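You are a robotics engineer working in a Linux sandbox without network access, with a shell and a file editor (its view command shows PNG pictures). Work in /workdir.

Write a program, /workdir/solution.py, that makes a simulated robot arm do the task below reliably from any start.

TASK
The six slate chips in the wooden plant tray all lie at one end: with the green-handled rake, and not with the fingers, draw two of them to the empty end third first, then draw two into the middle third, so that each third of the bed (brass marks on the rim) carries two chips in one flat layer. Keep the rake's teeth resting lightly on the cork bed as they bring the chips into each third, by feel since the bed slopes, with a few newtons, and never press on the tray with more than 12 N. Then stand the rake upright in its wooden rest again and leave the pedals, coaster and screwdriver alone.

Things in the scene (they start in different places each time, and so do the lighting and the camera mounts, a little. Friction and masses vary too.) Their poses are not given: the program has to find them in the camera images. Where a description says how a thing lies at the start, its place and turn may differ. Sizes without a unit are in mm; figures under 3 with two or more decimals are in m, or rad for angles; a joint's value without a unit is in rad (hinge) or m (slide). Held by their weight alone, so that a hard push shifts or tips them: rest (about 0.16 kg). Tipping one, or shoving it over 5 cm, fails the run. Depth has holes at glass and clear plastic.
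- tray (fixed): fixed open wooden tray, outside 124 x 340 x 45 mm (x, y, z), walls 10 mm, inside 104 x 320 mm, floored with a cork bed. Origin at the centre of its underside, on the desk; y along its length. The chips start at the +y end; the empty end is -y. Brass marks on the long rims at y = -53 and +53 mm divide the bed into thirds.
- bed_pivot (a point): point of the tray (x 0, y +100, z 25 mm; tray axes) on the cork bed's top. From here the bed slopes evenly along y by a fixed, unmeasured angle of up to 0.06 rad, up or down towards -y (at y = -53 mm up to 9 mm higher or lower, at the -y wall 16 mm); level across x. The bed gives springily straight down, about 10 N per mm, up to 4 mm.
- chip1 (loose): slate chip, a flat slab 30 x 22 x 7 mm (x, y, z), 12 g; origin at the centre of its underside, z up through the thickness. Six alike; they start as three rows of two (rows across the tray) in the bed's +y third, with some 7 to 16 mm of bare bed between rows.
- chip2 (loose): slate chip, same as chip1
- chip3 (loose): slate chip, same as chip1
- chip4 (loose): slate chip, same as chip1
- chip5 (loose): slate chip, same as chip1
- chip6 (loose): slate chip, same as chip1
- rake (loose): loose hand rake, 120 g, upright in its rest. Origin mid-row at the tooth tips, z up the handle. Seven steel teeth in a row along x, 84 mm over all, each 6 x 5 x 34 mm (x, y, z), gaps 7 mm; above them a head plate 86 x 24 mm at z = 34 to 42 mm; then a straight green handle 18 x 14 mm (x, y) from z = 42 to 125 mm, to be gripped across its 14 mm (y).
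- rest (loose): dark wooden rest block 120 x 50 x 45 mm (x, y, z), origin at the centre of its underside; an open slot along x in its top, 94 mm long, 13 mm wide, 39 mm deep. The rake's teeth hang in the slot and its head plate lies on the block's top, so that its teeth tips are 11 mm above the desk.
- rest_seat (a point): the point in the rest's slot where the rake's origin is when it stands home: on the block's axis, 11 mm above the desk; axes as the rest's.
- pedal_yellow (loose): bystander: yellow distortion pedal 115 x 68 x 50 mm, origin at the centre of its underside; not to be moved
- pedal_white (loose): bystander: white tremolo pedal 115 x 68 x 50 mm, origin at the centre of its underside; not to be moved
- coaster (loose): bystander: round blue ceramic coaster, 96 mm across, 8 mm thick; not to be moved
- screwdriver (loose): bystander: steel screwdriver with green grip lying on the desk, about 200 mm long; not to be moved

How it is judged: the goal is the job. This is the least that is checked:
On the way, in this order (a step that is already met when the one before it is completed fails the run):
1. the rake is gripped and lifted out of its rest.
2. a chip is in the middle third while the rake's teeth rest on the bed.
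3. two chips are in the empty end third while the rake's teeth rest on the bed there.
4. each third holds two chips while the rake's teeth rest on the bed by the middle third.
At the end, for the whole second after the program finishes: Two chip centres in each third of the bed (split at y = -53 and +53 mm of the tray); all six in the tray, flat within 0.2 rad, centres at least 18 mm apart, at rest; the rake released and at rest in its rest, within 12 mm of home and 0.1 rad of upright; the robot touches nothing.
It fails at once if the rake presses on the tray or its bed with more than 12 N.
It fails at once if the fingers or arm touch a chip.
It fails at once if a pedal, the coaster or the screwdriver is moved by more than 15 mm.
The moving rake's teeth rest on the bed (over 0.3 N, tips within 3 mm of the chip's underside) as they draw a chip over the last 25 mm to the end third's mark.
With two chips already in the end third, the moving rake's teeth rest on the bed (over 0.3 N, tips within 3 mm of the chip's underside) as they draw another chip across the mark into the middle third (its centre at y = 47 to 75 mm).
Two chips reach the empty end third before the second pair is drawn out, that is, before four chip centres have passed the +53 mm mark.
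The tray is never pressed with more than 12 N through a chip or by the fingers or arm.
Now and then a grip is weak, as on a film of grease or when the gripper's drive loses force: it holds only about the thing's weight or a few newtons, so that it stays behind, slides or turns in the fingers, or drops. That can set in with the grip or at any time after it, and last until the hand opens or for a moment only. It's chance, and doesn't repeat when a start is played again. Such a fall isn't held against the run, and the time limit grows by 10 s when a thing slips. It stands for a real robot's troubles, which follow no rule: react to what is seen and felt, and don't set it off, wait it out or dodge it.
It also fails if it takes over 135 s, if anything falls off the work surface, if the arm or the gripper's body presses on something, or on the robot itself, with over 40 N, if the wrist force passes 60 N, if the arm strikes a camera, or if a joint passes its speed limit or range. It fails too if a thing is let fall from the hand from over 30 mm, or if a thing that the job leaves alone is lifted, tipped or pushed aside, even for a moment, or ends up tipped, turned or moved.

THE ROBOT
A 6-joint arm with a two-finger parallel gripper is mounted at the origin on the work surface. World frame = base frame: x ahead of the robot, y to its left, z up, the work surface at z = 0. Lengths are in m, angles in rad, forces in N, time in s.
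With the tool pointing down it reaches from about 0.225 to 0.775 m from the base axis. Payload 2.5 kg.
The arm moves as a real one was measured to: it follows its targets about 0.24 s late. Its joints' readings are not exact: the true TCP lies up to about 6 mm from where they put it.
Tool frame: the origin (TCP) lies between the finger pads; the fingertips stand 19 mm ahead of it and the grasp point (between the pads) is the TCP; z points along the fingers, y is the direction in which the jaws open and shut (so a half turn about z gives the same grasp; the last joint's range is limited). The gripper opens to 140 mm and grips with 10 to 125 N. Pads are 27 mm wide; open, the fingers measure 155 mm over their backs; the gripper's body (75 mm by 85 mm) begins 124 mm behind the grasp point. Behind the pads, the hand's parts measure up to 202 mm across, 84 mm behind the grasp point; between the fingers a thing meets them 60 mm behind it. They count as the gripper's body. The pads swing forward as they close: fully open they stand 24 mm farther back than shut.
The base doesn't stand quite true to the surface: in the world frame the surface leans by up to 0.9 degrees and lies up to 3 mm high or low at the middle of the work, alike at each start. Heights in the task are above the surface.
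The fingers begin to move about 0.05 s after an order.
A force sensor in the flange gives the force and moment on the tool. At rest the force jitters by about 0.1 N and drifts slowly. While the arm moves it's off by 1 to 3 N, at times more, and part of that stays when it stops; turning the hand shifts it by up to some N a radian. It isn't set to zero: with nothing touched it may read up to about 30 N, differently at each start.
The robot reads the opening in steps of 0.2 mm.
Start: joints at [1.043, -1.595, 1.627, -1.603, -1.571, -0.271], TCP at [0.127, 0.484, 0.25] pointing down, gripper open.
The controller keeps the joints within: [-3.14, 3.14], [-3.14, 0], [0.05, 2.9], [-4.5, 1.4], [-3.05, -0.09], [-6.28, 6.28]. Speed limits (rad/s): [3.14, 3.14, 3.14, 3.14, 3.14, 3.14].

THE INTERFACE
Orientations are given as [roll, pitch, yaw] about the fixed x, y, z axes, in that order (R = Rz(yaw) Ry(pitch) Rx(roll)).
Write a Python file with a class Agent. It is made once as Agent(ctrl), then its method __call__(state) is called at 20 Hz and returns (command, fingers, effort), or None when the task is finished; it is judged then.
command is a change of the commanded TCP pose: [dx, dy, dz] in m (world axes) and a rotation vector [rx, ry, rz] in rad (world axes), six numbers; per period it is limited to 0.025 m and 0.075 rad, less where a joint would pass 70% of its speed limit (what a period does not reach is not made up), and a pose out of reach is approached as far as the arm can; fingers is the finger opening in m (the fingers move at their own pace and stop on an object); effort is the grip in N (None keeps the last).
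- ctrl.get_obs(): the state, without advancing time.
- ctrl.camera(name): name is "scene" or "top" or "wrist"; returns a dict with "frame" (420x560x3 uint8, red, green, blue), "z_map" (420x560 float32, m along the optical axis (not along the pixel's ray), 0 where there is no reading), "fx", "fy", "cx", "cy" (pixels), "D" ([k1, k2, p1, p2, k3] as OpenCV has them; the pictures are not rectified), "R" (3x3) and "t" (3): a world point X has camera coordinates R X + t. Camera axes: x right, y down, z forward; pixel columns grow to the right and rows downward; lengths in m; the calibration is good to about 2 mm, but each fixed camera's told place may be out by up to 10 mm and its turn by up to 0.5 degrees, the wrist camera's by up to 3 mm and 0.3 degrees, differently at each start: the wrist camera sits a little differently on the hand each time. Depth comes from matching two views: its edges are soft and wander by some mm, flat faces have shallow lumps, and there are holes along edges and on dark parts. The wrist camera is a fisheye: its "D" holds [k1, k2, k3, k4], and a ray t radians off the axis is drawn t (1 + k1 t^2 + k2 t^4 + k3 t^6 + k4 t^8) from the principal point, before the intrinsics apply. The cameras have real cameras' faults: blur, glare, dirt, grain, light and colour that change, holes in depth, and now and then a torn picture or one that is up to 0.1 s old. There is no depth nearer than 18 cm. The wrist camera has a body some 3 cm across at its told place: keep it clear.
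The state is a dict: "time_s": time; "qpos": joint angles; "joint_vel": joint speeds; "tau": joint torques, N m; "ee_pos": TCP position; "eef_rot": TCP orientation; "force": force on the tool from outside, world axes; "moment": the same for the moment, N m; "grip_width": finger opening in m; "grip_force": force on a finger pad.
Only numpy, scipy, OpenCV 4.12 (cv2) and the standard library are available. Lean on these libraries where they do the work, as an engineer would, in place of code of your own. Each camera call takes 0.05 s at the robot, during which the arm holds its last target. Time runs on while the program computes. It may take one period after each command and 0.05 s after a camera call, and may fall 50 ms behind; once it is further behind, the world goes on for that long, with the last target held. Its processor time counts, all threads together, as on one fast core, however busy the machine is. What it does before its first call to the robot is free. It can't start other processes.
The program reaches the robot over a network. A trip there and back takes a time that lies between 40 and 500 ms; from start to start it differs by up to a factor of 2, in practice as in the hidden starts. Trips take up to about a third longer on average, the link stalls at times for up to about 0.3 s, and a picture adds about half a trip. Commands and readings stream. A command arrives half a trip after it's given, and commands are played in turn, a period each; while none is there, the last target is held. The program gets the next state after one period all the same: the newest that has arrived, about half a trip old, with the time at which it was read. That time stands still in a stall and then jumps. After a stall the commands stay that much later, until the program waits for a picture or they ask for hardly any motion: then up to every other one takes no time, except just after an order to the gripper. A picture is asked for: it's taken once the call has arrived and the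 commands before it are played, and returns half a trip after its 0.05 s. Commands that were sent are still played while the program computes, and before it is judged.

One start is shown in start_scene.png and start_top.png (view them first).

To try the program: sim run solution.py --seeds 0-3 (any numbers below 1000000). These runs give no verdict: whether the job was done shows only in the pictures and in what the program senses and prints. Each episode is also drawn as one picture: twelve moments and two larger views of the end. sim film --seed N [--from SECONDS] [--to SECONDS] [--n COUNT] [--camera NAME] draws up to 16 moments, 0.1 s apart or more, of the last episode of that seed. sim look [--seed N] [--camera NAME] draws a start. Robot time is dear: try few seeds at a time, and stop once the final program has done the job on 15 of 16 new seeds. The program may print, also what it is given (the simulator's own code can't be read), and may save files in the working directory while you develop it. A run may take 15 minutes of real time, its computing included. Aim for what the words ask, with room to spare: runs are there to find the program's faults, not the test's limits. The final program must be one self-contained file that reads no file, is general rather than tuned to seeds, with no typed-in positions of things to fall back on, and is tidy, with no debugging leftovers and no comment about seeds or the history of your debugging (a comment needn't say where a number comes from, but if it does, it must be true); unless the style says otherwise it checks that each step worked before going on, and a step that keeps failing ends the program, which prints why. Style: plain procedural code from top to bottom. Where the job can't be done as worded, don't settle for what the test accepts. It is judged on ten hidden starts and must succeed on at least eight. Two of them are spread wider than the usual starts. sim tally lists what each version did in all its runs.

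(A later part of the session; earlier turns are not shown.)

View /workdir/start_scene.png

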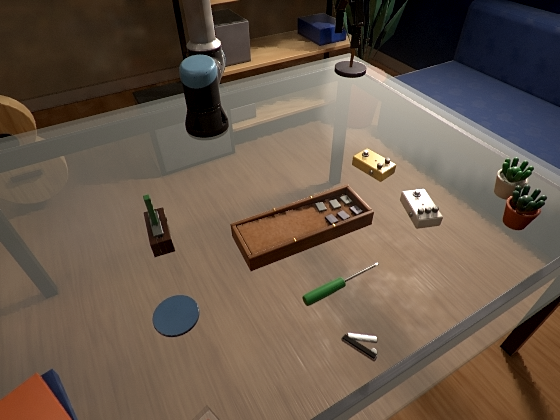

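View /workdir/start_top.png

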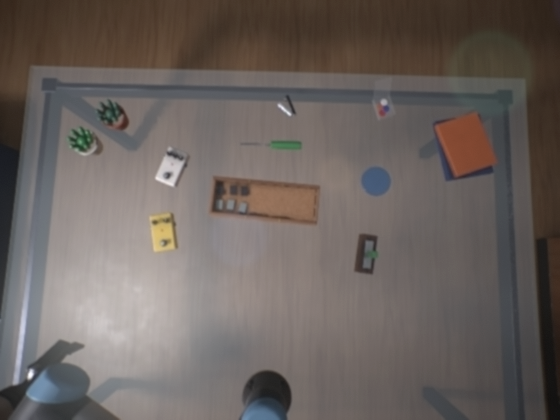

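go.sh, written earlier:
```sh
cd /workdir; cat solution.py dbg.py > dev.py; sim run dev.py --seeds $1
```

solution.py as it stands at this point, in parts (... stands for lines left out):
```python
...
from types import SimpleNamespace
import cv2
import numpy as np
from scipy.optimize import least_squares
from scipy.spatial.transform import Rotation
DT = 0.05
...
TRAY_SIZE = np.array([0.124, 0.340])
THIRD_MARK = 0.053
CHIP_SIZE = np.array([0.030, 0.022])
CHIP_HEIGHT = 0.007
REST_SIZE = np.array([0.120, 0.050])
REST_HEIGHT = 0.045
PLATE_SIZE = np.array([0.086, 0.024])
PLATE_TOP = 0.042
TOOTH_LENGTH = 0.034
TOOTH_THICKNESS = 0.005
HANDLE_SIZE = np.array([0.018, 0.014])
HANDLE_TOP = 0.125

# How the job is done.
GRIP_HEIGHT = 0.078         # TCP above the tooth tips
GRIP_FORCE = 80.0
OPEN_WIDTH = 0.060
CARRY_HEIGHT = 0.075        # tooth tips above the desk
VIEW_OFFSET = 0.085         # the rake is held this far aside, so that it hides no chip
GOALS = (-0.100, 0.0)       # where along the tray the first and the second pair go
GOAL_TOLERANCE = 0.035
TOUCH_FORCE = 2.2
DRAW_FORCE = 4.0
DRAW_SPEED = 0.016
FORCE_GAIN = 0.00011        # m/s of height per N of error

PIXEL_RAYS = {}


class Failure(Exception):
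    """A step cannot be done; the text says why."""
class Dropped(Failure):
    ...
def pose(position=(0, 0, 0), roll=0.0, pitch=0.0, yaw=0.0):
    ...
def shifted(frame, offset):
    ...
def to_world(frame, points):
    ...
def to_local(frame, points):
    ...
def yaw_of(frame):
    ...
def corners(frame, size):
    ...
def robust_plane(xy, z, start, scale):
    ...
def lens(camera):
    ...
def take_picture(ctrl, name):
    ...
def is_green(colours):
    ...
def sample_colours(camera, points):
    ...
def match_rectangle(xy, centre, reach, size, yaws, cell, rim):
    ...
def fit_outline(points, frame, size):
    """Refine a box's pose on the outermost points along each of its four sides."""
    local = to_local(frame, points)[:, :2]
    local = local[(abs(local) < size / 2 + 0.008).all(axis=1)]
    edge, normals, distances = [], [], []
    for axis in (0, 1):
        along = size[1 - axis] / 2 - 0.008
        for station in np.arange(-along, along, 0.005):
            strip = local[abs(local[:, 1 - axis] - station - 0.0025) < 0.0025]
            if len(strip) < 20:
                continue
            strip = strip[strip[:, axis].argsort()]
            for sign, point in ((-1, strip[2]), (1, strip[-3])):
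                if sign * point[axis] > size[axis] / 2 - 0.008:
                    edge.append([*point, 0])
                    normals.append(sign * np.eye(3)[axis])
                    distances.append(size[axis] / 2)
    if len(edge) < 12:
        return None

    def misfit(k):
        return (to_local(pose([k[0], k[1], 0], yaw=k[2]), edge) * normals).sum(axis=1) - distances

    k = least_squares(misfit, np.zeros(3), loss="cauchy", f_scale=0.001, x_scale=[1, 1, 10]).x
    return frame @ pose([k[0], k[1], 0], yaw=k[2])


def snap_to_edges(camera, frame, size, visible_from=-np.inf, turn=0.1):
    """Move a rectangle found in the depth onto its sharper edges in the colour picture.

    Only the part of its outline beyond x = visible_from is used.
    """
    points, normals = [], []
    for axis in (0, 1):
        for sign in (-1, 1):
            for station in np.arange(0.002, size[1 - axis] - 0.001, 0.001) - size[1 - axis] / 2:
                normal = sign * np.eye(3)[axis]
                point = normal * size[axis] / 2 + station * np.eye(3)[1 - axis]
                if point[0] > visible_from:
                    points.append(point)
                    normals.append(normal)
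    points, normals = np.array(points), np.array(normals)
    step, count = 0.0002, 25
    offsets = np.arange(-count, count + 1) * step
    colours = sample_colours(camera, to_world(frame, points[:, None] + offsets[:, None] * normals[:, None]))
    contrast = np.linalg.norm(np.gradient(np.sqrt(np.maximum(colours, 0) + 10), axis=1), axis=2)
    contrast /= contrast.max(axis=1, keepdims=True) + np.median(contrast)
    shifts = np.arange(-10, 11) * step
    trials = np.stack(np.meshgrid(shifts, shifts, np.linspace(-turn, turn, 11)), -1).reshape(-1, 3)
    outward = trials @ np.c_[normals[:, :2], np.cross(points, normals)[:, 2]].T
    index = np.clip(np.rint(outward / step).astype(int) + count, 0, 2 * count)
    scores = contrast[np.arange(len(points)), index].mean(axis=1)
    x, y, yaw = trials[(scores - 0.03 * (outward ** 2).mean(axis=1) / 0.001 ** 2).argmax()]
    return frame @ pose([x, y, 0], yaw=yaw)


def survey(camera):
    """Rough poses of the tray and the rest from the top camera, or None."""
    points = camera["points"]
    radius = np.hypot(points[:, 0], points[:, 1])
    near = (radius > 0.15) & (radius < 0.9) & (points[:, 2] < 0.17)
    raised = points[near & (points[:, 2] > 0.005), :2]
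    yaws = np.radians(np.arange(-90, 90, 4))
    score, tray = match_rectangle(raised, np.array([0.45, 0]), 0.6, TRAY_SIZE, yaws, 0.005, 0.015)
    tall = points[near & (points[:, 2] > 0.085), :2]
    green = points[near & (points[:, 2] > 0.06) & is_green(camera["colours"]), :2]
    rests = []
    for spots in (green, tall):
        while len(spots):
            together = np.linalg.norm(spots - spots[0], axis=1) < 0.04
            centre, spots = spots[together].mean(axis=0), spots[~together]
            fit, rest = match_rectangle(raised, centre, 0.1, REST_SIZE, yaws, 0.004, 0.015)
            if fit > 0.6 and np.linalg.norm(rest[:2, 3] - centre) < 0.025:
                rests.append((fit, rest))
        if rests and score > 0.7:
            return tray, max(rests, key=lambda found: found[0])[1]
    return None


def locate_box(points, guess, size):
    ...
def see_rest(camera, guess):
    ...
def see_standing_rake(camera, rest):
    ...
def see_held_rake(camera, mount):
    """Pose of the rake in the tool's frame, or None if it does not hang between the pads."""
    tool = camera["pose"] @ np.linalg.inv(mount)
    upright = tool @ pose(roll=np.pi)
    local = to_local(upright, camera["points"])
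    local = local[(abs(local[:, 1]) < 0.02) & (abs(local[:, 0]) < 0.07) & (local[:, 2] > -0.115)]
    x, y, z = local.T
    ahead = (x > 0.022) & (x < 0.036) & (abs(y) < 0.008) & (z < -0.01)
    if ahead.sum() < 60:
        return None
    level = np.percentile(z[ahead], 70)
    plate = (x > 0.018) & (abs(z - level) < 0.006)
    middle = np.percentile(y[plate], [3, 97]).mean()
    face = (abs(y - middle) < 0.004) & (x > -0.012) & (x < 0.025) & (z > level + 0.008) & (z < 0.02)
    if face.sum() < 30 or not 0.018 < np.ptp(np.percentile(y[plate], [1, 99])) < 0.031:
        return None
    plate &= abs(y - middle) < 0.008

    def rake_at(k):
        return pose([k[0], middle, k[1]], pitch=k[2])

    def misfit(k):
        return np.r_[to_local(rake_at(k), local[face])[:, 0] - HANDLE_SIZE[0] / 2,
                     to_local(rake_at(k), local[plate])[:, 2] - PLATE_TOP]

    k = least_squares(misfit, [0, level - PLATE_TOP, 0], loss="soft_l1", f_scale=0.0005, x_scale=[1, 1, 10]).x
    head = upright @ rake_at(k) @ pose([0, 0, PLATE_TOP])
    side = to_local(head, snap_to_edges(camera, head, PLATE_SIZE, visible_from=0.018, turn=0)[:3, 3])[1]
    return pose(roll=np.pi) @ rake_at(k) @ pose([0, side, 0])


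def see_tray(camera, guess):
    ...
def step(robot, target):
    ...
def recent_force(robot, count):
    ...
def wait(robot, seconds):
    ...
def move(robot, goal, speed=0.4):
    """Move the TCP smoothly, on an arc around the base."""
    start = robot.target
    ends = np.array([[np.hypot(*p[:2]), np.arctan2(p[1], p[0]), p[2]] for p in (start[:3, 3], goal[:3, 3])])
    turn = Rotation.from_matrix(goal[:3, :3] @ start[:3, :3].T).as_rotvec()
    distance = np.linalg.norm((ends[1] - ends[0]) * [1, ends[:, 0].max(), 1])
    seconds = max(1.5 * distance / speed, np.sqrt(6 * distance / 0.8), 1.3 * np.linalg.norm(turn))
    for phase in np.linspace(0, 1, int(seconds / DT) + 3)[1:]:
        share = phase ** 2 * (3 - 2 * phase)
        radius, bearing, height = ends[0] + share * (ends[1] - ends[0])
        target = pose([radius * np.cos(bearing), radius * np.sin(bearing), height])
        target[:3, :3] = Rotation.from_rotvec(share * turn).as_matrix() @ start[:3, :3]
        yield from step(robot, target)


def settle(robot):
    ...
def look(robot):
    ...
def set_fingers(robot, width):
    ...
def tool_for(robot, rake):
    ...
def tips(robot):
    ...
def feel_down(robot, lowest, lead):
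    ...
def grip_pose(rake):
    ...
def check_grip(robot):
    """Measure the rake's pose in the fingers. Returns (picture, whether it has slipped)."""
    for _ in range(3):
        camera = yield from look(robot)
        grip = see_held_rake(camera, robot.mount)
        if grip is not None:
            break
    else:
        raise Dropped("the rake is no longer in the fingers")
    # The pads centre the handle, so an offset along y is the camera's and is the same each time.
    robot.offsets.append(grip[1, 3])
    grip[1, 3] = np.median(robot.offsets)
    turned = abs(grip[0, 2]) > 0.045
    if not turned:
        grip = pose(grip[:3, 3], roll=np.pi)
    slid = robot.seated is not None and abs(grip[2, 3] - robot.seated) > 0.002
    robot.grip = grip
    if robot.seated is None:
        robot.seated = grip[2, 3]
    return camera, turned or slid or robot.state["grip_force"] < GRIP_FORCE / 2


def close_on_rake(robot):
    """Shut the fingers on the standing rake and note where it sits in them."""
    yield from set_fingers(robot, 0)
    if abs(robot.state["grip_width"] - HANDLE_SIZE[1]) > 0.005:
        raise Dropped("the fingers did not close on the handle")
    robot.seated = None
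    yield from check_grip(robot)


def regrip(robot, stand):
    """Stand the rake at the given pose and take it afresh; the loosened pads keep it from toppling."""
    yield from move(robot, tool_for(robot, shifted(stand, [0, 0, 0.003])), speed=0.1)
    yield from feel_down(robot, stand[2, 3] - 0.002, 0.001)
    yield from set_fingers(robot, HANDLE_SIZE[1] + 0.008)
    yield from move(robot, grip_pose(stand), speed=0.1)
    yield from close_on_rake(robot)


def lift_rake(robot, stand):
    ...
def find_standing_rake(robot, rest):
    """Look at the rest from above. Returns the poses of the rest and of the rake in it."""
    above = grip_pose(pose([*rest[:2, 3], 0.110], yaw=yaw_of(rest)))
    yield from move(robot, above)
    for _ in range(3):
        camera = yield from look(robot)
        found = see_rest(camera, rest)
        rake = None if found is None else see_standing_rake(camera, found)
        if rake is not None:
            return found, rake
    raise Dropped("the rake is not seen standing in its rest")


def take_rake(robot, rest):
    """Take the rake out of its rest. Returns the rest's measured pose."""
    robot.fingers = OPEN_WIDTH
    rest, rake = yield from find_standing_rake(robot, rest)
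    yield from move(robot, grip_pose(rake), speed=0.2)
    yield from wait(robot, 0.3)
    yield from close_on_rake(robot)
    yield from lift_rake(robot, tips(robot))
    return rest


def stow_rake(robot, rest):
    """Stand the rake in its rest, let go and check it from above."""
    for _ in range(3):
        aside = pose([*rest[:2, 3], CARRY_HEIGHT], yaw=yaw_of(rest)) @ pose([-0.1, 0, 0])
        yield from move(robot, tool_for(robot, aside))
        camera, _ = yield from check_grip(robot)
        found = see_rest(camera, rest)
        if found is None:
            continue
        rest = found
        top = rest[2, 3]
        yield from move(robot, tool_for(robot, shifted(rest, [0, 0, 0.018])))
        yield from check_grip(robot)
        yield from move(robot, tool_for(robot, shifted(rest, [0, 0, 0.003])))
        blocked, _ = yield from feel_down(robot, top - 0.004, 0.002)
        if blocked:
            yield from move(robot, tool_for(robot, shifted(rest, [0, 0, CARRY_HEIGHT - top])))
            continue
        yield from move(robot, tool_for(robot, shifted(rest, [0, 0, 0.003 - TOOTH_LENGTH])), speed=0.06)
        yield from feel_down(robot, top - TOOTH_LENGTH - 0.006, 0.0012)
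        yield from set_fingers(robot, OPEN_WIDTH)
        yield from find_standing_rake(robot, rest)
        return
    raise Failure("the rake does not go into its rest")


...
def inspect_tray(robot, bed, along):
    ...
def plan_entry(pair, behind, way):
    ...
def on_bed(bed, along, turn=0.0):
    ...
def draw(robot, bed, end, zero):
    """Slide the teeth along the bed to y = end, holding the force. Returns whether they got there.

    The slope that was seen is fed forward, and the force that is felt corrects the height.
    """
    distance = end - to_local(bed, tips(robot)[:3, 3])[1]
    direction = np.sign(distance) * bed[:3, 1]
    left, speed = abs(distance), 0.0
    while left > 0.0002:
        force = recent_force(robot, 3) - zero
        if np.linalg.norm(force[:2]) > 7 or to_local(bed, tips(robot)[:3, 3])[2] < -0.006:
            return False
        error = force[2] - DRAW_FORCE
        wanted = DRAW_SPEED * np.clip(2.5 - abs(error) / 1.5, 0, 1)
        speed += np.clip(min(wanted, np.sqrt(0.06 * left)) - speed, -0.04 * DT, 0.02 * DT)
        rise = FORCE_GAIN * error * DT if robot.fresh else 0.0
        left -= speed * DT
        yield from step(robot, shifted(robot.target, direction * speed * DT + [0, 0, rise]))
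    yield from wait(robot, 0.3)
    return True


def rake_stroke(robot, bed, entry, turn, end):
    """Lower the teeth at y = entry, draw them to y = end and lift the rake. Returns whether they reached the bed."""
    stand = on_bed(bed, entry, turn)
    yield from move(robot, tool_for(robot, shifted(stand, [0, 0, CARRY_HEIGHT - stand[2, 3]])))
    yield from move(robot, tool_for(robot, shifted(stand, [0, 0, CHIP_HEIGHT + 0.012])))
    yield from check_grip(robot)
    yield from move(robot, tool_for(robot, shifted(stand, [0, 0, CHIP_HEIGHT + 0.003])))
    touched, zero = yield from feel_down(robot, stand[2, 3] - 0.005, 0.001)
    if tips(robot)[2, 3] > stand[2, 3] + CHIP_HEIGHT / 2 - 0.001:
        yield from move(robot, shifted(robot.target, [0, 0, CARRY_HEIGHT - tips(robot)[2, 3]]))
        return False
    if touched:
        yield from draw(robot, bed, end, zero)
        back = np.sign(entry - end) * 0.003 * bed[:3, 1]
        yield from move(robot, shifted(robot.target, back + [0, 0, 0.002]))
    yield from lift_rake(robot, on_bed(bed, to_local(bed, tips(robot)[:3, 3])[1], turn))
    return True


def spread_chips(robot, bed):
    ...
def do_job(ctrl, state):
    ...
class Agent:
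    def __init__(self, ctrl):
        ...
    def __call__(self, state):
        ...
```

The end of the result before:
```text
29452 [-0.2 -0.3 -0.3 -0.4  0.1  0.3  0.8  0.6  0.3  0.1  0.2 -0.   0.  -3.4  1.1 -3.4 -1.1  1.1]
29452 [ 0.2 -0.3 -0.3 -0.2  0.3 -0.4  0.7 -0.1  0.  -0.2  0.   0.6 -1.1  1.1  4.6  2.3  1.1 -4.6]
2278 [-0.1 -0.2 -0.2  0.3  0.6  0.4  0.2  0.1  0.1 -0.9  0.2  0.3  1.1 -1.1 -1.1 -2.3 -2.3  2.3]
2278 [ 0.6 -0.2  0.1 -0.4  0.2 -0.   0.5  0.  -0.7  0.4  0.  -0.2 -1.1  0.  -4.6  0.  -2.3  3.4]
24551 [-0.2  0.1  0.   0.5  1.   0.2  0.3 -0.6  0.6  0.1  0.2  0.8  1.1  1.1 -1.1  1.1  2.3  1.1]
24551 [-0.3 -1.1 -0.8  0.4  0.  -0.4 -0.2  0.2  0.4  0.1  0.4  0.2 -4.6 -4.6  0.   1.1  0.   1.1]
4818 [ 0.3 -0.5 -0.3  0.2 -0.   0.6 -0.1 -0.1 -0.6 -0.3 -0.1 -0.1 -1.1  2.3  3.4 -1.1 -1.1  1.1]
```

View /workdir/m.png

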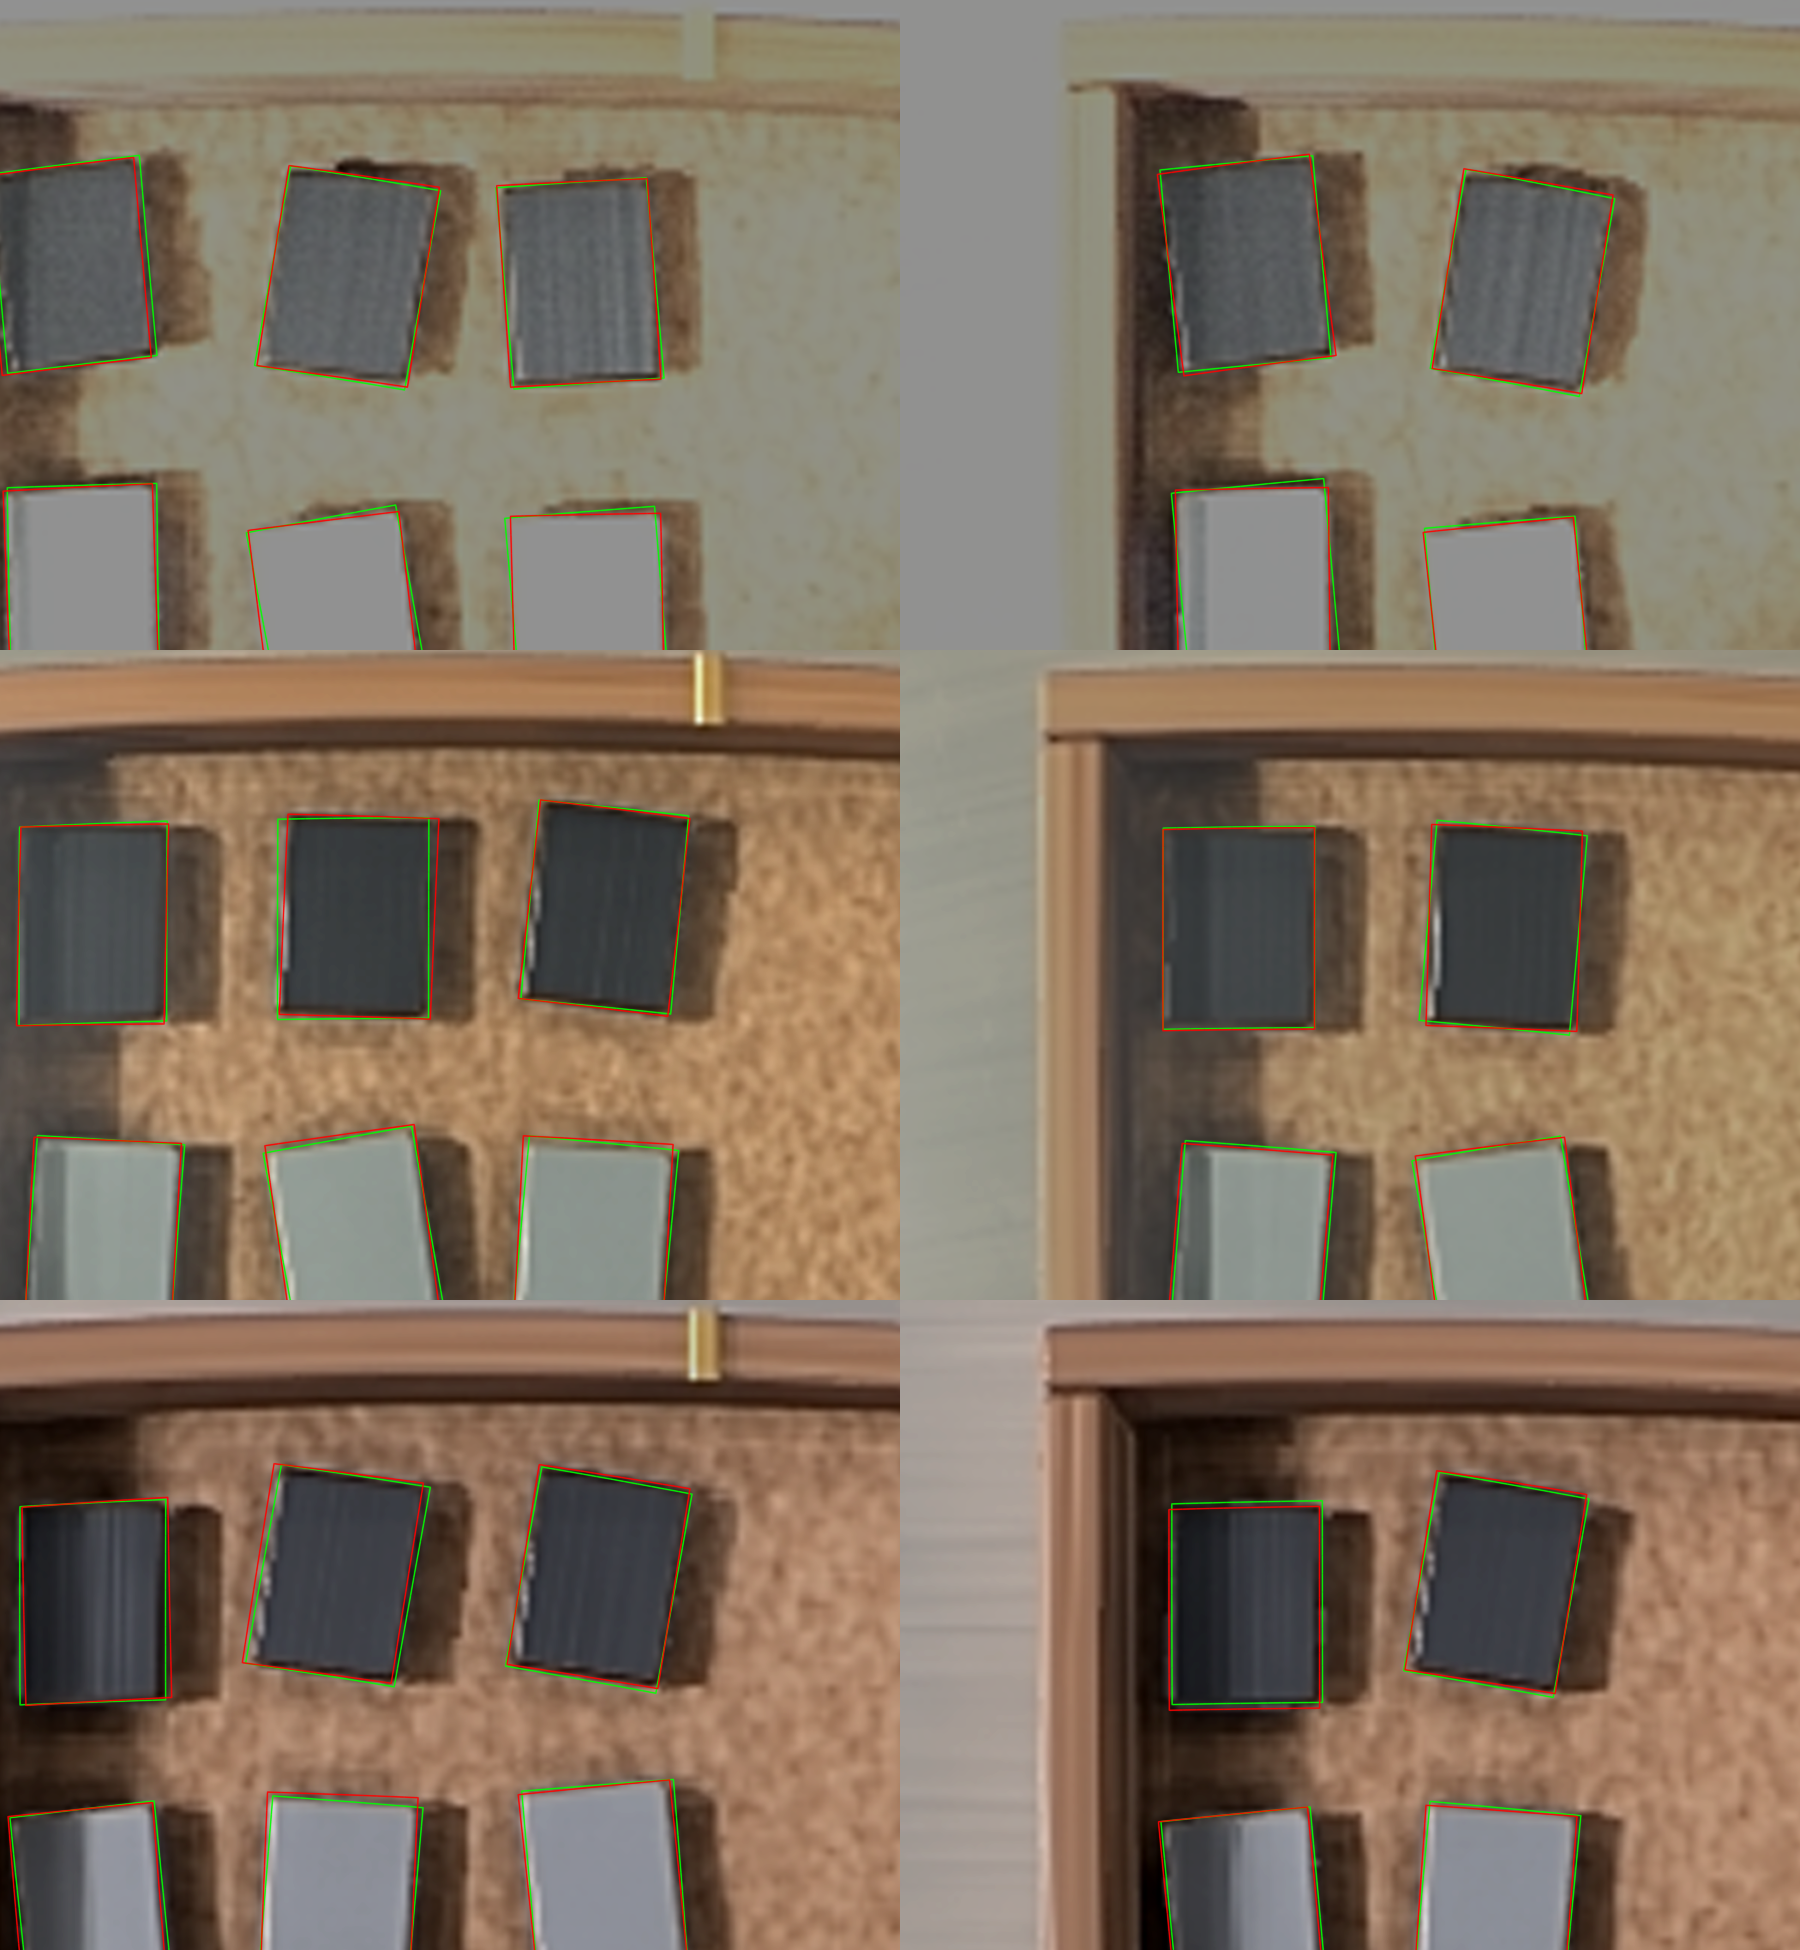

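```bash
cd /workdir; cat > ed.py <<'E'
def edit(*pairs,fn='solution.py'):
    s=open(fn).read()
    for a,b in zip(pairs[::2],pairs[1::2]):
        assert s.count(a)==1,(s.count(a),a)
        s=s.replace(a,b)
    open(fn,'w').write(s)
E
python3 - <<'E'
from ed import edit
edit('''def snap_to_edges(camera, frame, size, visible_from=-np.inf, turn=0.1):
    """Move a rectangle found in the depth onto its sharper edges in the colour picture.

    Only the part of its outline beyond x = visible_from is used.
    """
''','''def snap_to_edges(camera, frame, size):
    """Move a rectangle found in the depth onto its sharper edges in the colour picture."""
''','''                normal = sign * np.eye(3)[axis]
                point = normal * size[axis] / 2 + station * np.eye(3)[1 - axis]
                if point[0] > visible_from:
                    points.append(point)
                    normals.append(normal)
''','''                normals.append(sign * np.eye(3)[axis])
                points.append(normals[-1] * size[axis] / 2 + station * np.eye(3)[1 - axis])
''','np.linspace(-turn, turn, 11)','np.linspace(-0.1, 0.1, 11)',
'''    head = upright @ rake_at(k) @ pose([0, 0, PLATE_TOP])
    side = to_local(head, snap_to_edges(camera, head, PLATE_SIZE, visible_from=0.018, turn=0)[:3, 3])[1]
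    return pose(roll=np.pi) @ rake_at(k) @ pose([0, side, 0])''','    return pose(roll=np.pi) @ rake_at(k)',
'FORCE_GAIN = 0.00011','FORCE_GAIN = 0.00012','TOUCH_FORCE = 2.2','TOUCH_FORCE = 2.0',
'[2] < -0.006','[2] < -0.007',
'CHIP_HEIGHT + 0.003])))','CHIP_HEIGHT + 0.002])))','stand[2, 3] - 0.005, 0.001)','stand[2, 3] - 0.005, 0.0009)',
'0.003 - TOOTH_LENGTH','0.002 - TOOTH_LENGTH','0.006, 0.0012)','0.006, 0.0007)')
E
sh go.sh 4-11 | grep -v drawn
```

```text
seed 4: ran (89.88 s, 1.27 s of it while the program computed)
  peaks (forces smoothed over 0.04 s; joint_speed as a share of its limit): {'wrist_N': 6.34, 'joint_speed': 0.17}
  printed:
    14.5 stroke entry 86.1 turn -0.02 free [-6.6  6.6]
    28.3 feel True 9.8s above-lowest 3.6 F [-1.  -0.5  5.2]
    40.1 draw True Fz [0.8 2.5 5.8] dz -1.7 slope 0.028
    44.4 stroke entry 124.0 turn 0.03 free [-6.3  6.3]
    57.6 feel True 9.3s above-lowest 3.9 F [-0.4 -0.7  3.6]
    65.4 draw True Fz [1.2 3.3 6.2] dz -0.3 slope 0.029
    80.2 feel False 4.6s above-lowest 0.0 F [ 0.3 -0.5 -0.1]
    85.3 feel True 4.4s above-lowest 5.2 F [-1.2 -0.4  6.4]
    87.6 Done: two chips lie in each third and the rake stands in its rest.
    87.6 chips y [-97.3 -96.9   2.8   5.2 142.3 143.5]
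    87.6 grips 7:-0.4/78.4/0.3 8:0.1/78.4/0.2 12:-0.1/78.3/0.3 14:-0.1/78.5/0.5 17:0.2/78.5/0.4 41:-0.1/78.4/0.4 44:-0.1/78.5/0.5 47:-0.1/78.2/-0.1 66:-0.1/78.2/0.1 69:0.1/78.4/0.6 72:-0.1/78.3/0.2 74:-0.1/78.4/0.3
    87.6 file 65698
seed 5: ran (81.29 s, 1.28 s of it while the program computed)
  peaks (forces smoothed over 0.04 s; joint_speed as a share of its limit): {'wrist_N': 9.61, 'joint_speed': 0.2}
  printed:
    12.3 stroke entry 87.4 turn -0.04 free [-6.3  6.3]
    23.9 feel True 8.2s above-lowest 3.0 F [-2.2 -0.4  5.6]
    36.1 draw True Fz [0.8 2.2 6.1] dz -2.1 slope -0.041
    40.2 stroke entry 123.0 turn -0.03 free [-5.9  5.9]
    51.7 feel True 8.1s above-lowest 3.0 F [-1.   0.1  4.9]
    59.4 draw True Fz [0.7 2.8 5.6] dz -0.7 slope -0.041
    72.2 feel False 3.9s above-lowest 0.0 F [ 0.7 -0.5 -0.3]
    77.2 feel True 4.2s above-lowest 4.6 F [-1.1 -0.9  9.6]
    79.3 Done: two chips lie in each third and the rake stands in its rest.
    79.3 chips y [-97.3 -94.8   1.9   3.9 142.9 144.3]
    79.3 grips 6:0.8/79.0/1.0 7:0.8/78.9/0.8 10:0.8/79.0/1.0 12:0.9/78.8/0.8 15:1.1/78.9/0.8 37:0.9/78.7/0.5 40:0.8/78.9/0.7 43:0.9/79.1/1.1 61:0.8/78.9/1.0 63:0.8/78.8/0.8 65:1.1/78.8/0.7 67:1.1/79.0/1.2
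    79.3 file 7477
seed 6: ran (83.48 s, 1.27 s of it while the program computed)
  peaks (forces smoothed over 0.04 s; joint_speed as a share of its limit): {'wrist_N': 8.28, 'joint_speed': 0.22}
  printed:
    14.6 stroke entry 86.3 turn 0.00 free [-7.   7.2]
    26.5 feel True 8.2s above-lowest 3.4 F [-1.1  0.3  5. ]
    38.4 draw True Fz [0.9 2.4 5.5] dz -1.7 slope 0.071
    42.4 stroke entry 123.8 turn -0.02 free [-5.4  5.4]
    54.0 feel True 8.0s above-lowest 3.7 F [-1.3 -0.2  5.7]
    61.6 draw True Fz [1.8 3.1 6.5] dz -0.4 slope 0.071
    74.8 feel False 4.0s above-lowest 0.0 F [-1.   0.6 -0. ]
    79.3 feel True 3.7s above-lowest 5.5 F [-1.   0.2  9.4]
    81.4 Done: two chips lie in each third and the rake stands in its rest.
    81.4 chips y [-97.2 -97.    2.1   3.1 141.8 143.9]
    81.4 grips 8:0.8/78.5/0.0 9:0.8/78.9/0.6 13:0.8/78.8/0.4 15:0.8/78.8/0.6 17:0.8/78.9/0.8 40:0.9/78.8/0.4 42:0.9/78.9/0.6 45:0.8/78.8/0.5 63:0.8/78.8/0.3 65:0.8/78.7/0.4 68:0.9/78.6/-0.0 70:0.8/78.8/0.5
    81.4 file 21609
seed 7: ran (79.1 s, 1.25 s of it while the program computed)
  peaks (forces smoothed over 0.04 s; joint_speed as a share of its limit): {'wrist_N': 8.21, 'joint_speed': 0.22}
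  printed:
    12.8 stroke entry 86.1 turn 0.00 free [-5.2  5.2]
    23.8 feel True 7.6s above-lowest 3.6 F [-1.9  0.4  5.9]
    36.0 draw True Fz [0.7 2.1 5.9] dz -2.0 slope -0.014
    39.9 stroke entry 123.1 turn 0.02 free [-5.6  5.6]
    50.6 feel True 7.2s above-lowest 4.2 F [-1.1 -0.6  6.7]
    58.4 draw True Fz [0.8 2.7 7. ] dz -0.6 slope -0.014
    71.1 feel False 3.8s above-lowest 0.0 F [0.1 1.4 0.2]
    75.2 feel True 3.3s above-lowest 5.5 F [-0.6 -0.4  8.4]
    77.2 Done: two chips lie in each third and the rake stands in its rest.
    77.2 chips y [-96.8 -95.9   1.7   3.1 140.7 142.2]
    77.2 grips 6:-1.0/78.2/-0.3 8:-0.9/78.3/-0.1 11:-0.8/78.3/0.0 13:-0.8/78.5/0.3 15:-0.9/78.5/0.2 37:-0.9/78.4/0.1 40:-0.8/78.3/-0.1 42:-0.9/78.1/-0.3 60:-0.9/78.4/0.0 62:-0.8/78.6/0.4 65:-0.8/78.5/0.3 66:-0.9/78.3/-0.2
    77.2 file 14554
seed 8: ran (84.67 s, 1.27 s of it while the program computed)
  peaks (forces smoothed over 0.04 s; joint_speed as a share of its limit): {'wrist_N': 8.38, 'joint_speed': 0.28}
  printed:
    13.5 stroke entry 85.7 turn -0.03 free [-5.6  5.6]
    25.7 feel True 8.6s above-lowest 3.6 F [-0.2  0.6  5.3]
    38.1 draw True Fz [0.5 1.9 5.9] dz -2.4 slope 0.050
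    42.3 stroke entry 123.6 turn 0.00 free [-5.6  5.6]
    53.9 feel True 8.1s above-lowest 3.9 F [-0.6  0.1  5.2]
    61.7 draw True Fz [1.  2.5 5.4] dz -1.0 slope 0.049
    75.5 feel False 4.0s above-lowest 0.0 F [-0.  -0.9  0.3]
    80.6 feel True 4.2s above-lowest 5.0 F [-1.1 -0.6  6.2]
    82.7 Done: two chips lie in each third and the rake stands in its rest.
    82.7 chips y [-98.3 -96.6   1.9   2.3 142.5 142.8]
    82.7 grips 6:-0.5/78.5/0.2 8:-0.5/78.6/0.5 11:-0.5/78.4/0.1 14:-0.5/78.5/0.4 16:-0.5/78.4/0.1 39:-0.4/78.6/0.4 42:-0.5/78.5/0.3 45:-0.2/78.4/0.1 63:-0.8/78.3/0.2 65:-0.5/78.2/0.1 69:-0.5/78.0/-0.1 71:-0.8/78.2/0.2
    82.7 file 3021
seed 9: ran (88.79 s, 1.28 s of it while the program computed)
  peaks (forces smoothed over 0.04 s; joint_speed as a share of its limit): {'wrist_N': 7.51, 'joint_speed': 0.2}
  printed:
    13.8 stroke entry 88.1 turn -0.03 free [-5.  5.]
    27.4 feel True 9.7s above-lowest 2.9 F [-2.3  0.5  6.3]
    39.5 draw True Fz [0.9 2.1 6.9] dz -1.9 slope 0.034
    43.7 stroke entry 123.8 turn -0.06 free [-6.8  6.8]
    56.9 feel True 9.4s above-lowest 3.0 F [-1.2 -0.   4.9]
    64.6 draw True Fz [1.1 2.8 5.8] dz -0.7 slope 0.034
    78.9 feel False 4.6s above-lowest 0.0 F [ 0.   0.4 -0.5]
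    84.4 feel True 4.7s above-lowest 4.2 F [-0.5 -1.1  3.6]
    86.7 Done: two chips lie in each third and the rake stands in its rest.
    86.7 chips y [-97.3 -95.8   1.7   4.6 143.  144.7]
    86.7 grips 7:1.5/78.6/0.5 8:1.8/79.0/1.2 12:1.5/78.7/0.7 14:1.5/78.8/1.0 17:1.5/78.8/0.7 41:1.8/78.9/1.0 44:1.5/78.9/1.1 46:1.8/78.9/1.1 66:1.8/78.7/0.6 68:1.5/78.9/1.1 71:1.2/78.8/0.9 73:1.8/78.9/1.1
    86.7 file 24471
seed 10: ran (91.97 s, 1.29 s of it while the program computed)
  peaks (forces smoothed over 0.04 s; joint_speed as a share of its limit): {'wrist_N': 7.25, 'joint_speed': 0.19}
  printed:
    15.0 stroke entry 85.5 turn -0.04 free [-6.8  6.8]
    29.3 feel True 10.2s above-lowest 3.5 F [-0.9  0.5  5.6]
    41.1 draw True Fz [0.9 2.6 5.9] dz -1.4 slope 0.015
    45.5 stroke entry 124.6 turn -0.01 free [-7.   7.1]
    59.8 feel True 10.2s above-lowest 3.3 F [-0.7  0.2  5.5]
    67.5 draw True Fz [1.3 3.2 6.1] dz -0.4 slope 0.015
    82.3 feel False 4.8s above-lowest 0.0 F [-0.  -0.7  0.7]
    87.4 feel True 4.4s above-lowest 5.0 F [-0.5 -0.5  5.7]
    89.7 Done: two chips lie in each third and the rake stands in its rest.
    89.7 chips y [-98.5 -97.2   2.3   2.5 143.1 144.1]
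    89.7 grips 7:-1.9/78.4/0.8 9:-1.8/78.5/0.8 13:-1.8/78.7/1.3 15:-1.9/78.6/1.1 18:-1.6/78.4/0.7 42:-1.6/78.7/1.3 45:-1.9/78.2/0.3 48:-1.8/78.6/1.2 69:-1.6/78.2/0.4 71:-1.8/78.6/1.2 74:-1.9/78.4/0.7 76:-1.8/78.5/0.7
    89.7 file 20304
seed 11: ran (84.08 s, 1.25 s of it while the program computed)
  peaks (forces smoothed over 0.04 s; joint_speed as a share of its limit): {'wrist_N': 6.64, 'joint_speed': 0.18}
  printed:
    15.7 stroke entry 85.1 turn 0.00 free [-6.  6.]
    27.5 feel True 8.2s above-lowest 3.4 F [-1.4  0.5  5.4]
    40.0 draw True Fz [0.5 2.  6. ] dz -2.3 slope -0.034
    44.0 stroke entry 122.4 turn 0.06 free [-6.2  6.2]
    55.5 feel True 7.9s above-lowest 3.8 F [-1.5  0.2  5.4]
    63.2 draw True Fz [0.5 2.4 6. ] dz -0.9 slope -0.034
    76.1 feel False 3.9s above-lowest 0.0 F [0.1 0.3 0.2]
    80.0 feel True 3.1s above-lowest 5.9 F [-0.8  1.   6.7]
    82.2 Done: two chips lie in each third and the rake stands in its rest.
    82.2 chips y [-97.9 -97.5   0.5   4.4 140.9 142.7]
    82.2 grips 9:1.5/78.3/-0.2 10:1.5/78.5/0.0 14:1.5/78.5/0.1 16:1.5/78.3/-0.2 18:1.6/78.5/0.2 41:1.5/78.5/0.0 44:1.5/78.6/0.3 47:1.8/78.5/-0.0 64:1.5/78.4/-0.1 67:1.5/78.5/0.2 69:1.5/78.4/-0.1 71:1.5/78.2/-0.3
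    82.2 file 39452
8 run
```

```bash
cd /workdir; python3 - <<'E'
from ed import edit
edit('''    tall = points[near & (points[:, 2] > 0.085), :2]
    green = points[near & (points[:, 2] > 0.06) & is_green(camera["colours"]), :2]
    rests = []
    for spots in (green, tall):
        while len(spots):
            together = np.linalg.norm(spots - spots[0], axis=1) < 0.04
            centre, spots = spots[together].mean(axis=0), spots[~together]
            fit, rest = match_rectangle(raised, centre, 0.1, REST_SIZE, yaws, 0.004, 0.015)
            if fit > 0.6 and np.linalg.norm(rest[:2, 3] - centre) < 0.025:
                rests.append((fit, rest))
        if rests and score > 0.7:
            return tray, max(rests, key=lambda found: found[0])[1]
    return None
''','''    # The rest is the block of its size under something tall and, if colour shows, green.
    green = is_green(camera["colours"])
    left = near & (points[:, 2] > np.where(green, 0.06, 0.085))
    rests = []
    while left.any():
        spot = left & (np.linalg.norm(points[:, :2] - points[left.argmax(), :2], axis=1) < 0.04)
        left &= ~spot
        centre = points[spot, :2].mean(axis=0)
        fit, rest = match_rectangle(raised, centre, 0.1, REST_SIZE, yaws, 0.004, 0.015)
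        if fit > 0.65 and np.linalg.norm(rest[:2, 3] - centre) < 0.025:
            rests.append((fit + 0.1 * green[spot].any(), rest))
    if score < 0.7 or not rests:
        return None
    return tray, max(rests, key=lambda found: found[0])[1]
''','DRAW_FORCE = 4.0','DRAW_FORCE = 4.5',
'''    turn = Rotation.from_matrix(goal[:3, :3] @ start''','''    ends[1, 0] = max(ends[1, 0], MIN_REACH)
    turn = Rotation.from_matrix(goal[:3, :3] @ start''',
'DT = 0.05\n','DT = 0.05\nMIN_REACH = 0.235\n',
'''    """Shut the fingers on the standing rake and note where it sits in them."""
    yield from set_fingers(robot, 0)
    if abs(robot.state["grip_width"] - HANDLE_SIZE[1]) > 0.005:
        raise Dropped("the fingers did not close on the handle")
    robot.seated = None
    yield from check_grip(robot)
''','''    """Shut the fingers on the standing rake and note where it sits. Returns whether they met the handle."""
    yield from set_fingers(robot, 0)
    if abs(robot.state["grip_width"] - HANDLE_SIZE[1]) > 0.005:
        return False
    robot.seated = None
    yield from check_grip(robot)
    return True
''','''    yield from set_fingers(robot, HANDLE_SIZE[1] + 0.008)
    yield from move(robot, grip_pose(stand), speed=0.1)
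    yield from close_on_rake(robot)
''','''    yield from set_fingers(robot, LOOSE_WIDTH)
    yield from move(robot, grip_pose(stand), speed=0.1)
    yield from wait(robot, 0.3)
    if not (yield from close_on_rake(robot)):
        raise Dropped("the fingers did not close on the handle again")
''','OPEN_WIDTH = 0.060\n','OPEN_WIDTH = 0.060\nLOOSE_WIDTH = 0.028         # frees the handle but leaves it no room to topple\n',
'''    robot.fingers = OPEN_WIDTH
    rest, rake = yield from find_standing_rake(robot, rest)
    yield from move(robot, grip_pose(rake), speed=0.2)
    yield from wait(robot, 0.3)
    yield from close_on_rake(robot)
    yield from lift_rake(robot, tips(robot))
    return rest
''','''    for _ in range(3):
        rest, rake = yield from find_standing_rake(robot, rest)
        yield from move(robot, grip_pose(rake), speed=0.2)
        yield from wait(robot, 0.3)
        if (yield from close_on_rake(robot)):
            yield from lift_rake(robot, tips(robot))
            return rest
        yield from set_fingers(robot, OPEN_WIDTH)
    raise Failure("the fingers do not close on the handle")
''')
E
cat > inj.py <<'E'

_F=SimpleNamespace(on=False,done=False,n=0,phase='',k=0)
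_CASE={29452:('lift',1,0,999),4818:('draw',1,100,999),2278:('insp',2,14,1),24551:('feel',2,60,999)}
_step2=step
def step(robot,target):
    _F.n+=1
    ph,k,n,dur=_F.case
    if not _F.done and _F.phase==ph and _F.cnt[ph]==k and _F.n>n: _F.on=True;_F.done=True;_F.left=dur; print('INJECT',_F.case)
    want=robot.fingers
    if _F.on:
        if want>0.02 or _F.left<=0: _F.on=False
        else: robot.fingers=_W; _F.left-=1
    yield from _step2(robot,target)
    robot.fingers=want
_W=0.0145
_F.cnt={}
def _wrap(f,name):
    def g(*a):
        _F.phase=name;_F.n=0;_F.cnt[name]=_F.cnt.get(name,0)+1
        o=yield from f(*a); _F.phase=''; return o
    return g
lift_rake=_wrap(lift_rake,'lift');draw=_wrap(draw,'draw');inspect_tray=_wrap(inspect_tray,'insp');feel_down=_wrap(feel_down,'feel');stow_rake=_wrap(stow_rake,'stow')
_dj2=do_job
def do_job(ctrl,state):
    _F.case=_CASE[int(abs(state['force'][0]*1e4))]
    yield from _dj2(ctrl,state)
E
cat solution.py dbg.py inj.py > inj_dev.py; sim run inj_dev.py --seeds 0-3
```

```text
seed 0: ran (98.91 s, 1.23 s of it while the program computed)
  peaks (forces smoothed over 0.04 s; joint_speed as a share of its limit): {'wrist_N': 12.54, 'joint_speed': 0.21}
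  printed:
    6.8 INJECT ('lift', 1, 0, 999)
    8.5 The rake slipped in the fingers: gripping it again.
    14.0 feel False 4.6s above-lowest -0.0 F [-0.3 -0.2  0.2]
    23.5 stroke entry 86.5 turn 0.00 free [-4.6  4.6]
    36.9 feel True 9.7s above-lowest 3.3 F [-1.7  0.3  5.7]
    48.6 draw True Fz [1.6 3.  6.4] dz -1.6 slope 0.055
    52.9 stroke entry 123.0 turn -0.01 free [-6.4  6.4]
    66.6 feel True 9.8s above-lowest 3.1 F [-0.6 -0.4  5.8]
    74.2 draw True Fz [2.3 3.8 6.3] dz -0.3 slope 0.055
    88.7 feel False 4.8s above-lowest 0.0 F [-0.1  0.8 -0.1]
    94.5 feel True 5.1s above-lowest 4.7 F [-2.4 -1.2 11.6]
    96.7 Done: two chips lie in each third and the rake stands in its rest.
    96.7 chips y [-98.7 -98.1   2.1   2.9 140.9 142.1]
    96.7 grips 7:0.8/79.2/0.6 9:0.8/95.8/0.6 17:0.2/77.9/0.7 18:0.5/77.9/0.6 21:0.5/77.9/0.8 24:0.5/77.7/0.4 26:0.5/77.8/0.4 50:0.5/77.9/0.6 53:0.5/77.8/0.3 56:0.5/78.2/1.2 75:0.5/78.0/0.9 78:0.5/78.1/1.0 81:0.5/78.0/0.8 83:0.5/78.0/0.9
    96.7 file 29452
seed 1: ran (92.55 s, 1.31 s of it while the program computed)
  peaks (forces smoothed over 0.04 s; joint_speed as a share of its limit): {'wrist_N': 8.68, 'joint_speed': 0.22}
  printed:
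    12.9 stroke entry 84.9 turn 0.02 free [-5.4  5.4]
    24.2 feel True 7.8s above-lowest 3.5 F [-0.5  1.1  4.5]
    29.2 INJECT ('draw', 1, 100, 999)
    37.5 draw True Fz [0.2 2.5 5.3] dz -2.9 slope -0.014
    38.6 The rake slipped in the fingers: gripping it again.
    44.4 feel False 4.9s above-lowest -0.0 F [ 0.7 -0.5  0.3]
    51.2 stroke entry 122.2 turn 0.00 free [-7.   8.5]
    62.3 feel True 7.6s above-lowest 3.9 F [-1.7 -0.2  5.8]
    69.9 draw True Fz [1.9 3.5 6.3] dz -0.6 slope -0.014
    83.7 feel False 4.2s above-lowest 0.0 F [ 0.3  0.  -0.9]
    88.4 feel True 4.0s above-lowest 5.0 F [-2.  -1.1  9. ]
    90.5 Done: two chips lie in each third and the rake stands in its rest.
    90.5 chips y [-97.7 -95.8   1.1   2.1 142.9 143.9]
    90.5 grips 6:-1.9/78.4/0.7 7:-1.9/78.3/0.6 11:-1.9/78.5/0.8 13:-1.9/78.5/0.8 16:-1.6/78.5/0.8 39:-1.0/98.8/1.0 47:-1.6/81.5/0.7 48:-1.6/81.7/0.9 51:-1.9/81.4/0.6 54:-1.6/81.5/0.6 71:-1.6/81.4/0.6 73:-1.9/81.3/0.4 77:-1.9/81.4/0.6 79:-1.7/81.5/0.7
    90.5 file 4818
seed 2: ran (97.06 s, 1.23 s of it while the program computed)
  peaks (forces smoothed over 0.04 s; joint_speed as a share of its limit): {'wrist_N': 8.3, 'joint_speed': 0.22}
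  printed:
    12.2 INJECT ('insp', 2, 14, 1)
    12.8 The rake slipped in the fingers: standing it on bare bed to grip it again.
    20.7 feel False 5.1s above-lowest 0.0 F [-0.3 -0.  -0.3]
    25.8 stroke entry 86.1 turn 0.00 free [-5.1  5.1]
    37.8 feel True 9.0s above-lowest 3.2 F [-1.3  0.5  6.7]
    50.1 draw True Fz [0.7 2.6 7.4] dz -2.2 slope 0.024
    54.2 stroke entry 122.9 turn 0.00 free [-5.9  5.9]
    66.7 feel True 8.8s above-lowest 3.1 F [-2.2 -0.   6.2]
    74.3 draw True Fz [1.8 3.4 6.8] dz -0.7 slope 0.024
    87.8 feel False 4.1s above-lowest 0.0 F [-0.2 -0.1  0. ]
    92.9 feel True 4.2s above-lowest 4.9 F [-1.6 -0.8  8.4]
    95.0 Done: two chips lie in each third and the rake stands in its rest.
    95.0 chips y [-97.4 -97.1   2.2   2.5 141.1 142.9]
    95.0 grips 6:0.8/78.7/1.3 8:0.8/78.7/1.3 11:0.9/78.6/1.2 13:0.8/85.7/1.6 23:0.5/81.0/1.0 25:0.8/81.0/0.9 28:0.8/80.9/0.9 51:0.8/81.0/0.9 54:0.8/81.2/1.4 57:0.8/81.1/1.1 75:0.8/81.1/1.1 78:0.8/81.0/1.1 81:0.9/81.0/1.0 83:1.1/80.9/0.9
    95.0 file 2278
seed 3: ran (111.78 s, 1.79 s of it while the program computed)
  peaks (forces smoothed over 0.04 s; joint_speed as a share of its limit): {'wrist_N': 5.73, 'joint_speed': 0.2}
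  printed:
    13.5 stroke entry 86.7 turn -0.01 free [-6.3  6.3]
    24.8 feel True 7.9s above-lowest 3.8 F [-1.8  0.6  5.4]
    36.9 draw True Fz [1.3 2.7 5.9] dz -2.1 slope -0.038
    40.9 stroke entry 124.1 turn 0.01 free [-6.  6.]
    47.4 INJECT ('feel', 2, 60, 999)
    55.5 feel False 11.0s above-lowest 0.0 F [ 0.1 -0.2  0.6]
    56.4 The rake slipped in the fingers: gripping it again.
    61.9 feel False 4.8s above-lowest 0.0 F [0.4 0.3 0.6]
    70.7 stroke entry 124.7 turn 0.00 free [-5.9  5.9]
    81.9 feel True 7.7s above-lowest 4.0 F [-1.7  0.5  5.1]
    89.6 draw True Fz [1.5 3.7 5.8] dz -0.6 slope -0.038
    103.2 feel False 4.0s above-lowest 0.0 F [ 0.7 -0.1  0.1]
    107.7 feel True 3.6s above-lowest 5.3 F [-1.1 -0.3  5.8]
    109.8 Done: two chips lie in each third and the rake stands in its rest.
    109.8 chips y [-97.5 -97.1   1.1   1.7 142.6 142.9]
    109.8 grips 6:-0.4/78.5/0.3 8:0.1/78.4/0.3 11:-0.2/78.3/0.1 14:-0.2/78.5/0.3 16:-0.1/78.3/0.1 38:-0.2/78.3/0.1 41:-0.2/78.5/0.5 44:-0.1/78.5/0.4 56:0.5/96.4/0.5 64:0.4/78.6/-0.1 66:0.2/79.1/0.6 68:0.1/78.7/0.2 71:0.2/78.9/0.4 73:0.4/78.7/-0.1 91:0.2/78.7/-0.1 93:0.2/78.8/0.1 96:0.1/78.8/0.2 98:0.5/79.0/0.4
    109.8 file 24551
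seed 0 drawn, picture: /workdir/pics/film_22_0.png
seed 1 drawn, picture: /workdir/pics/film_22_1.png
seed 2 drawn, picture: /workdir/pics/film_22_2.png
seed 3 drawn, picture: /workdir/pics/film_22_3.png
4 run
```

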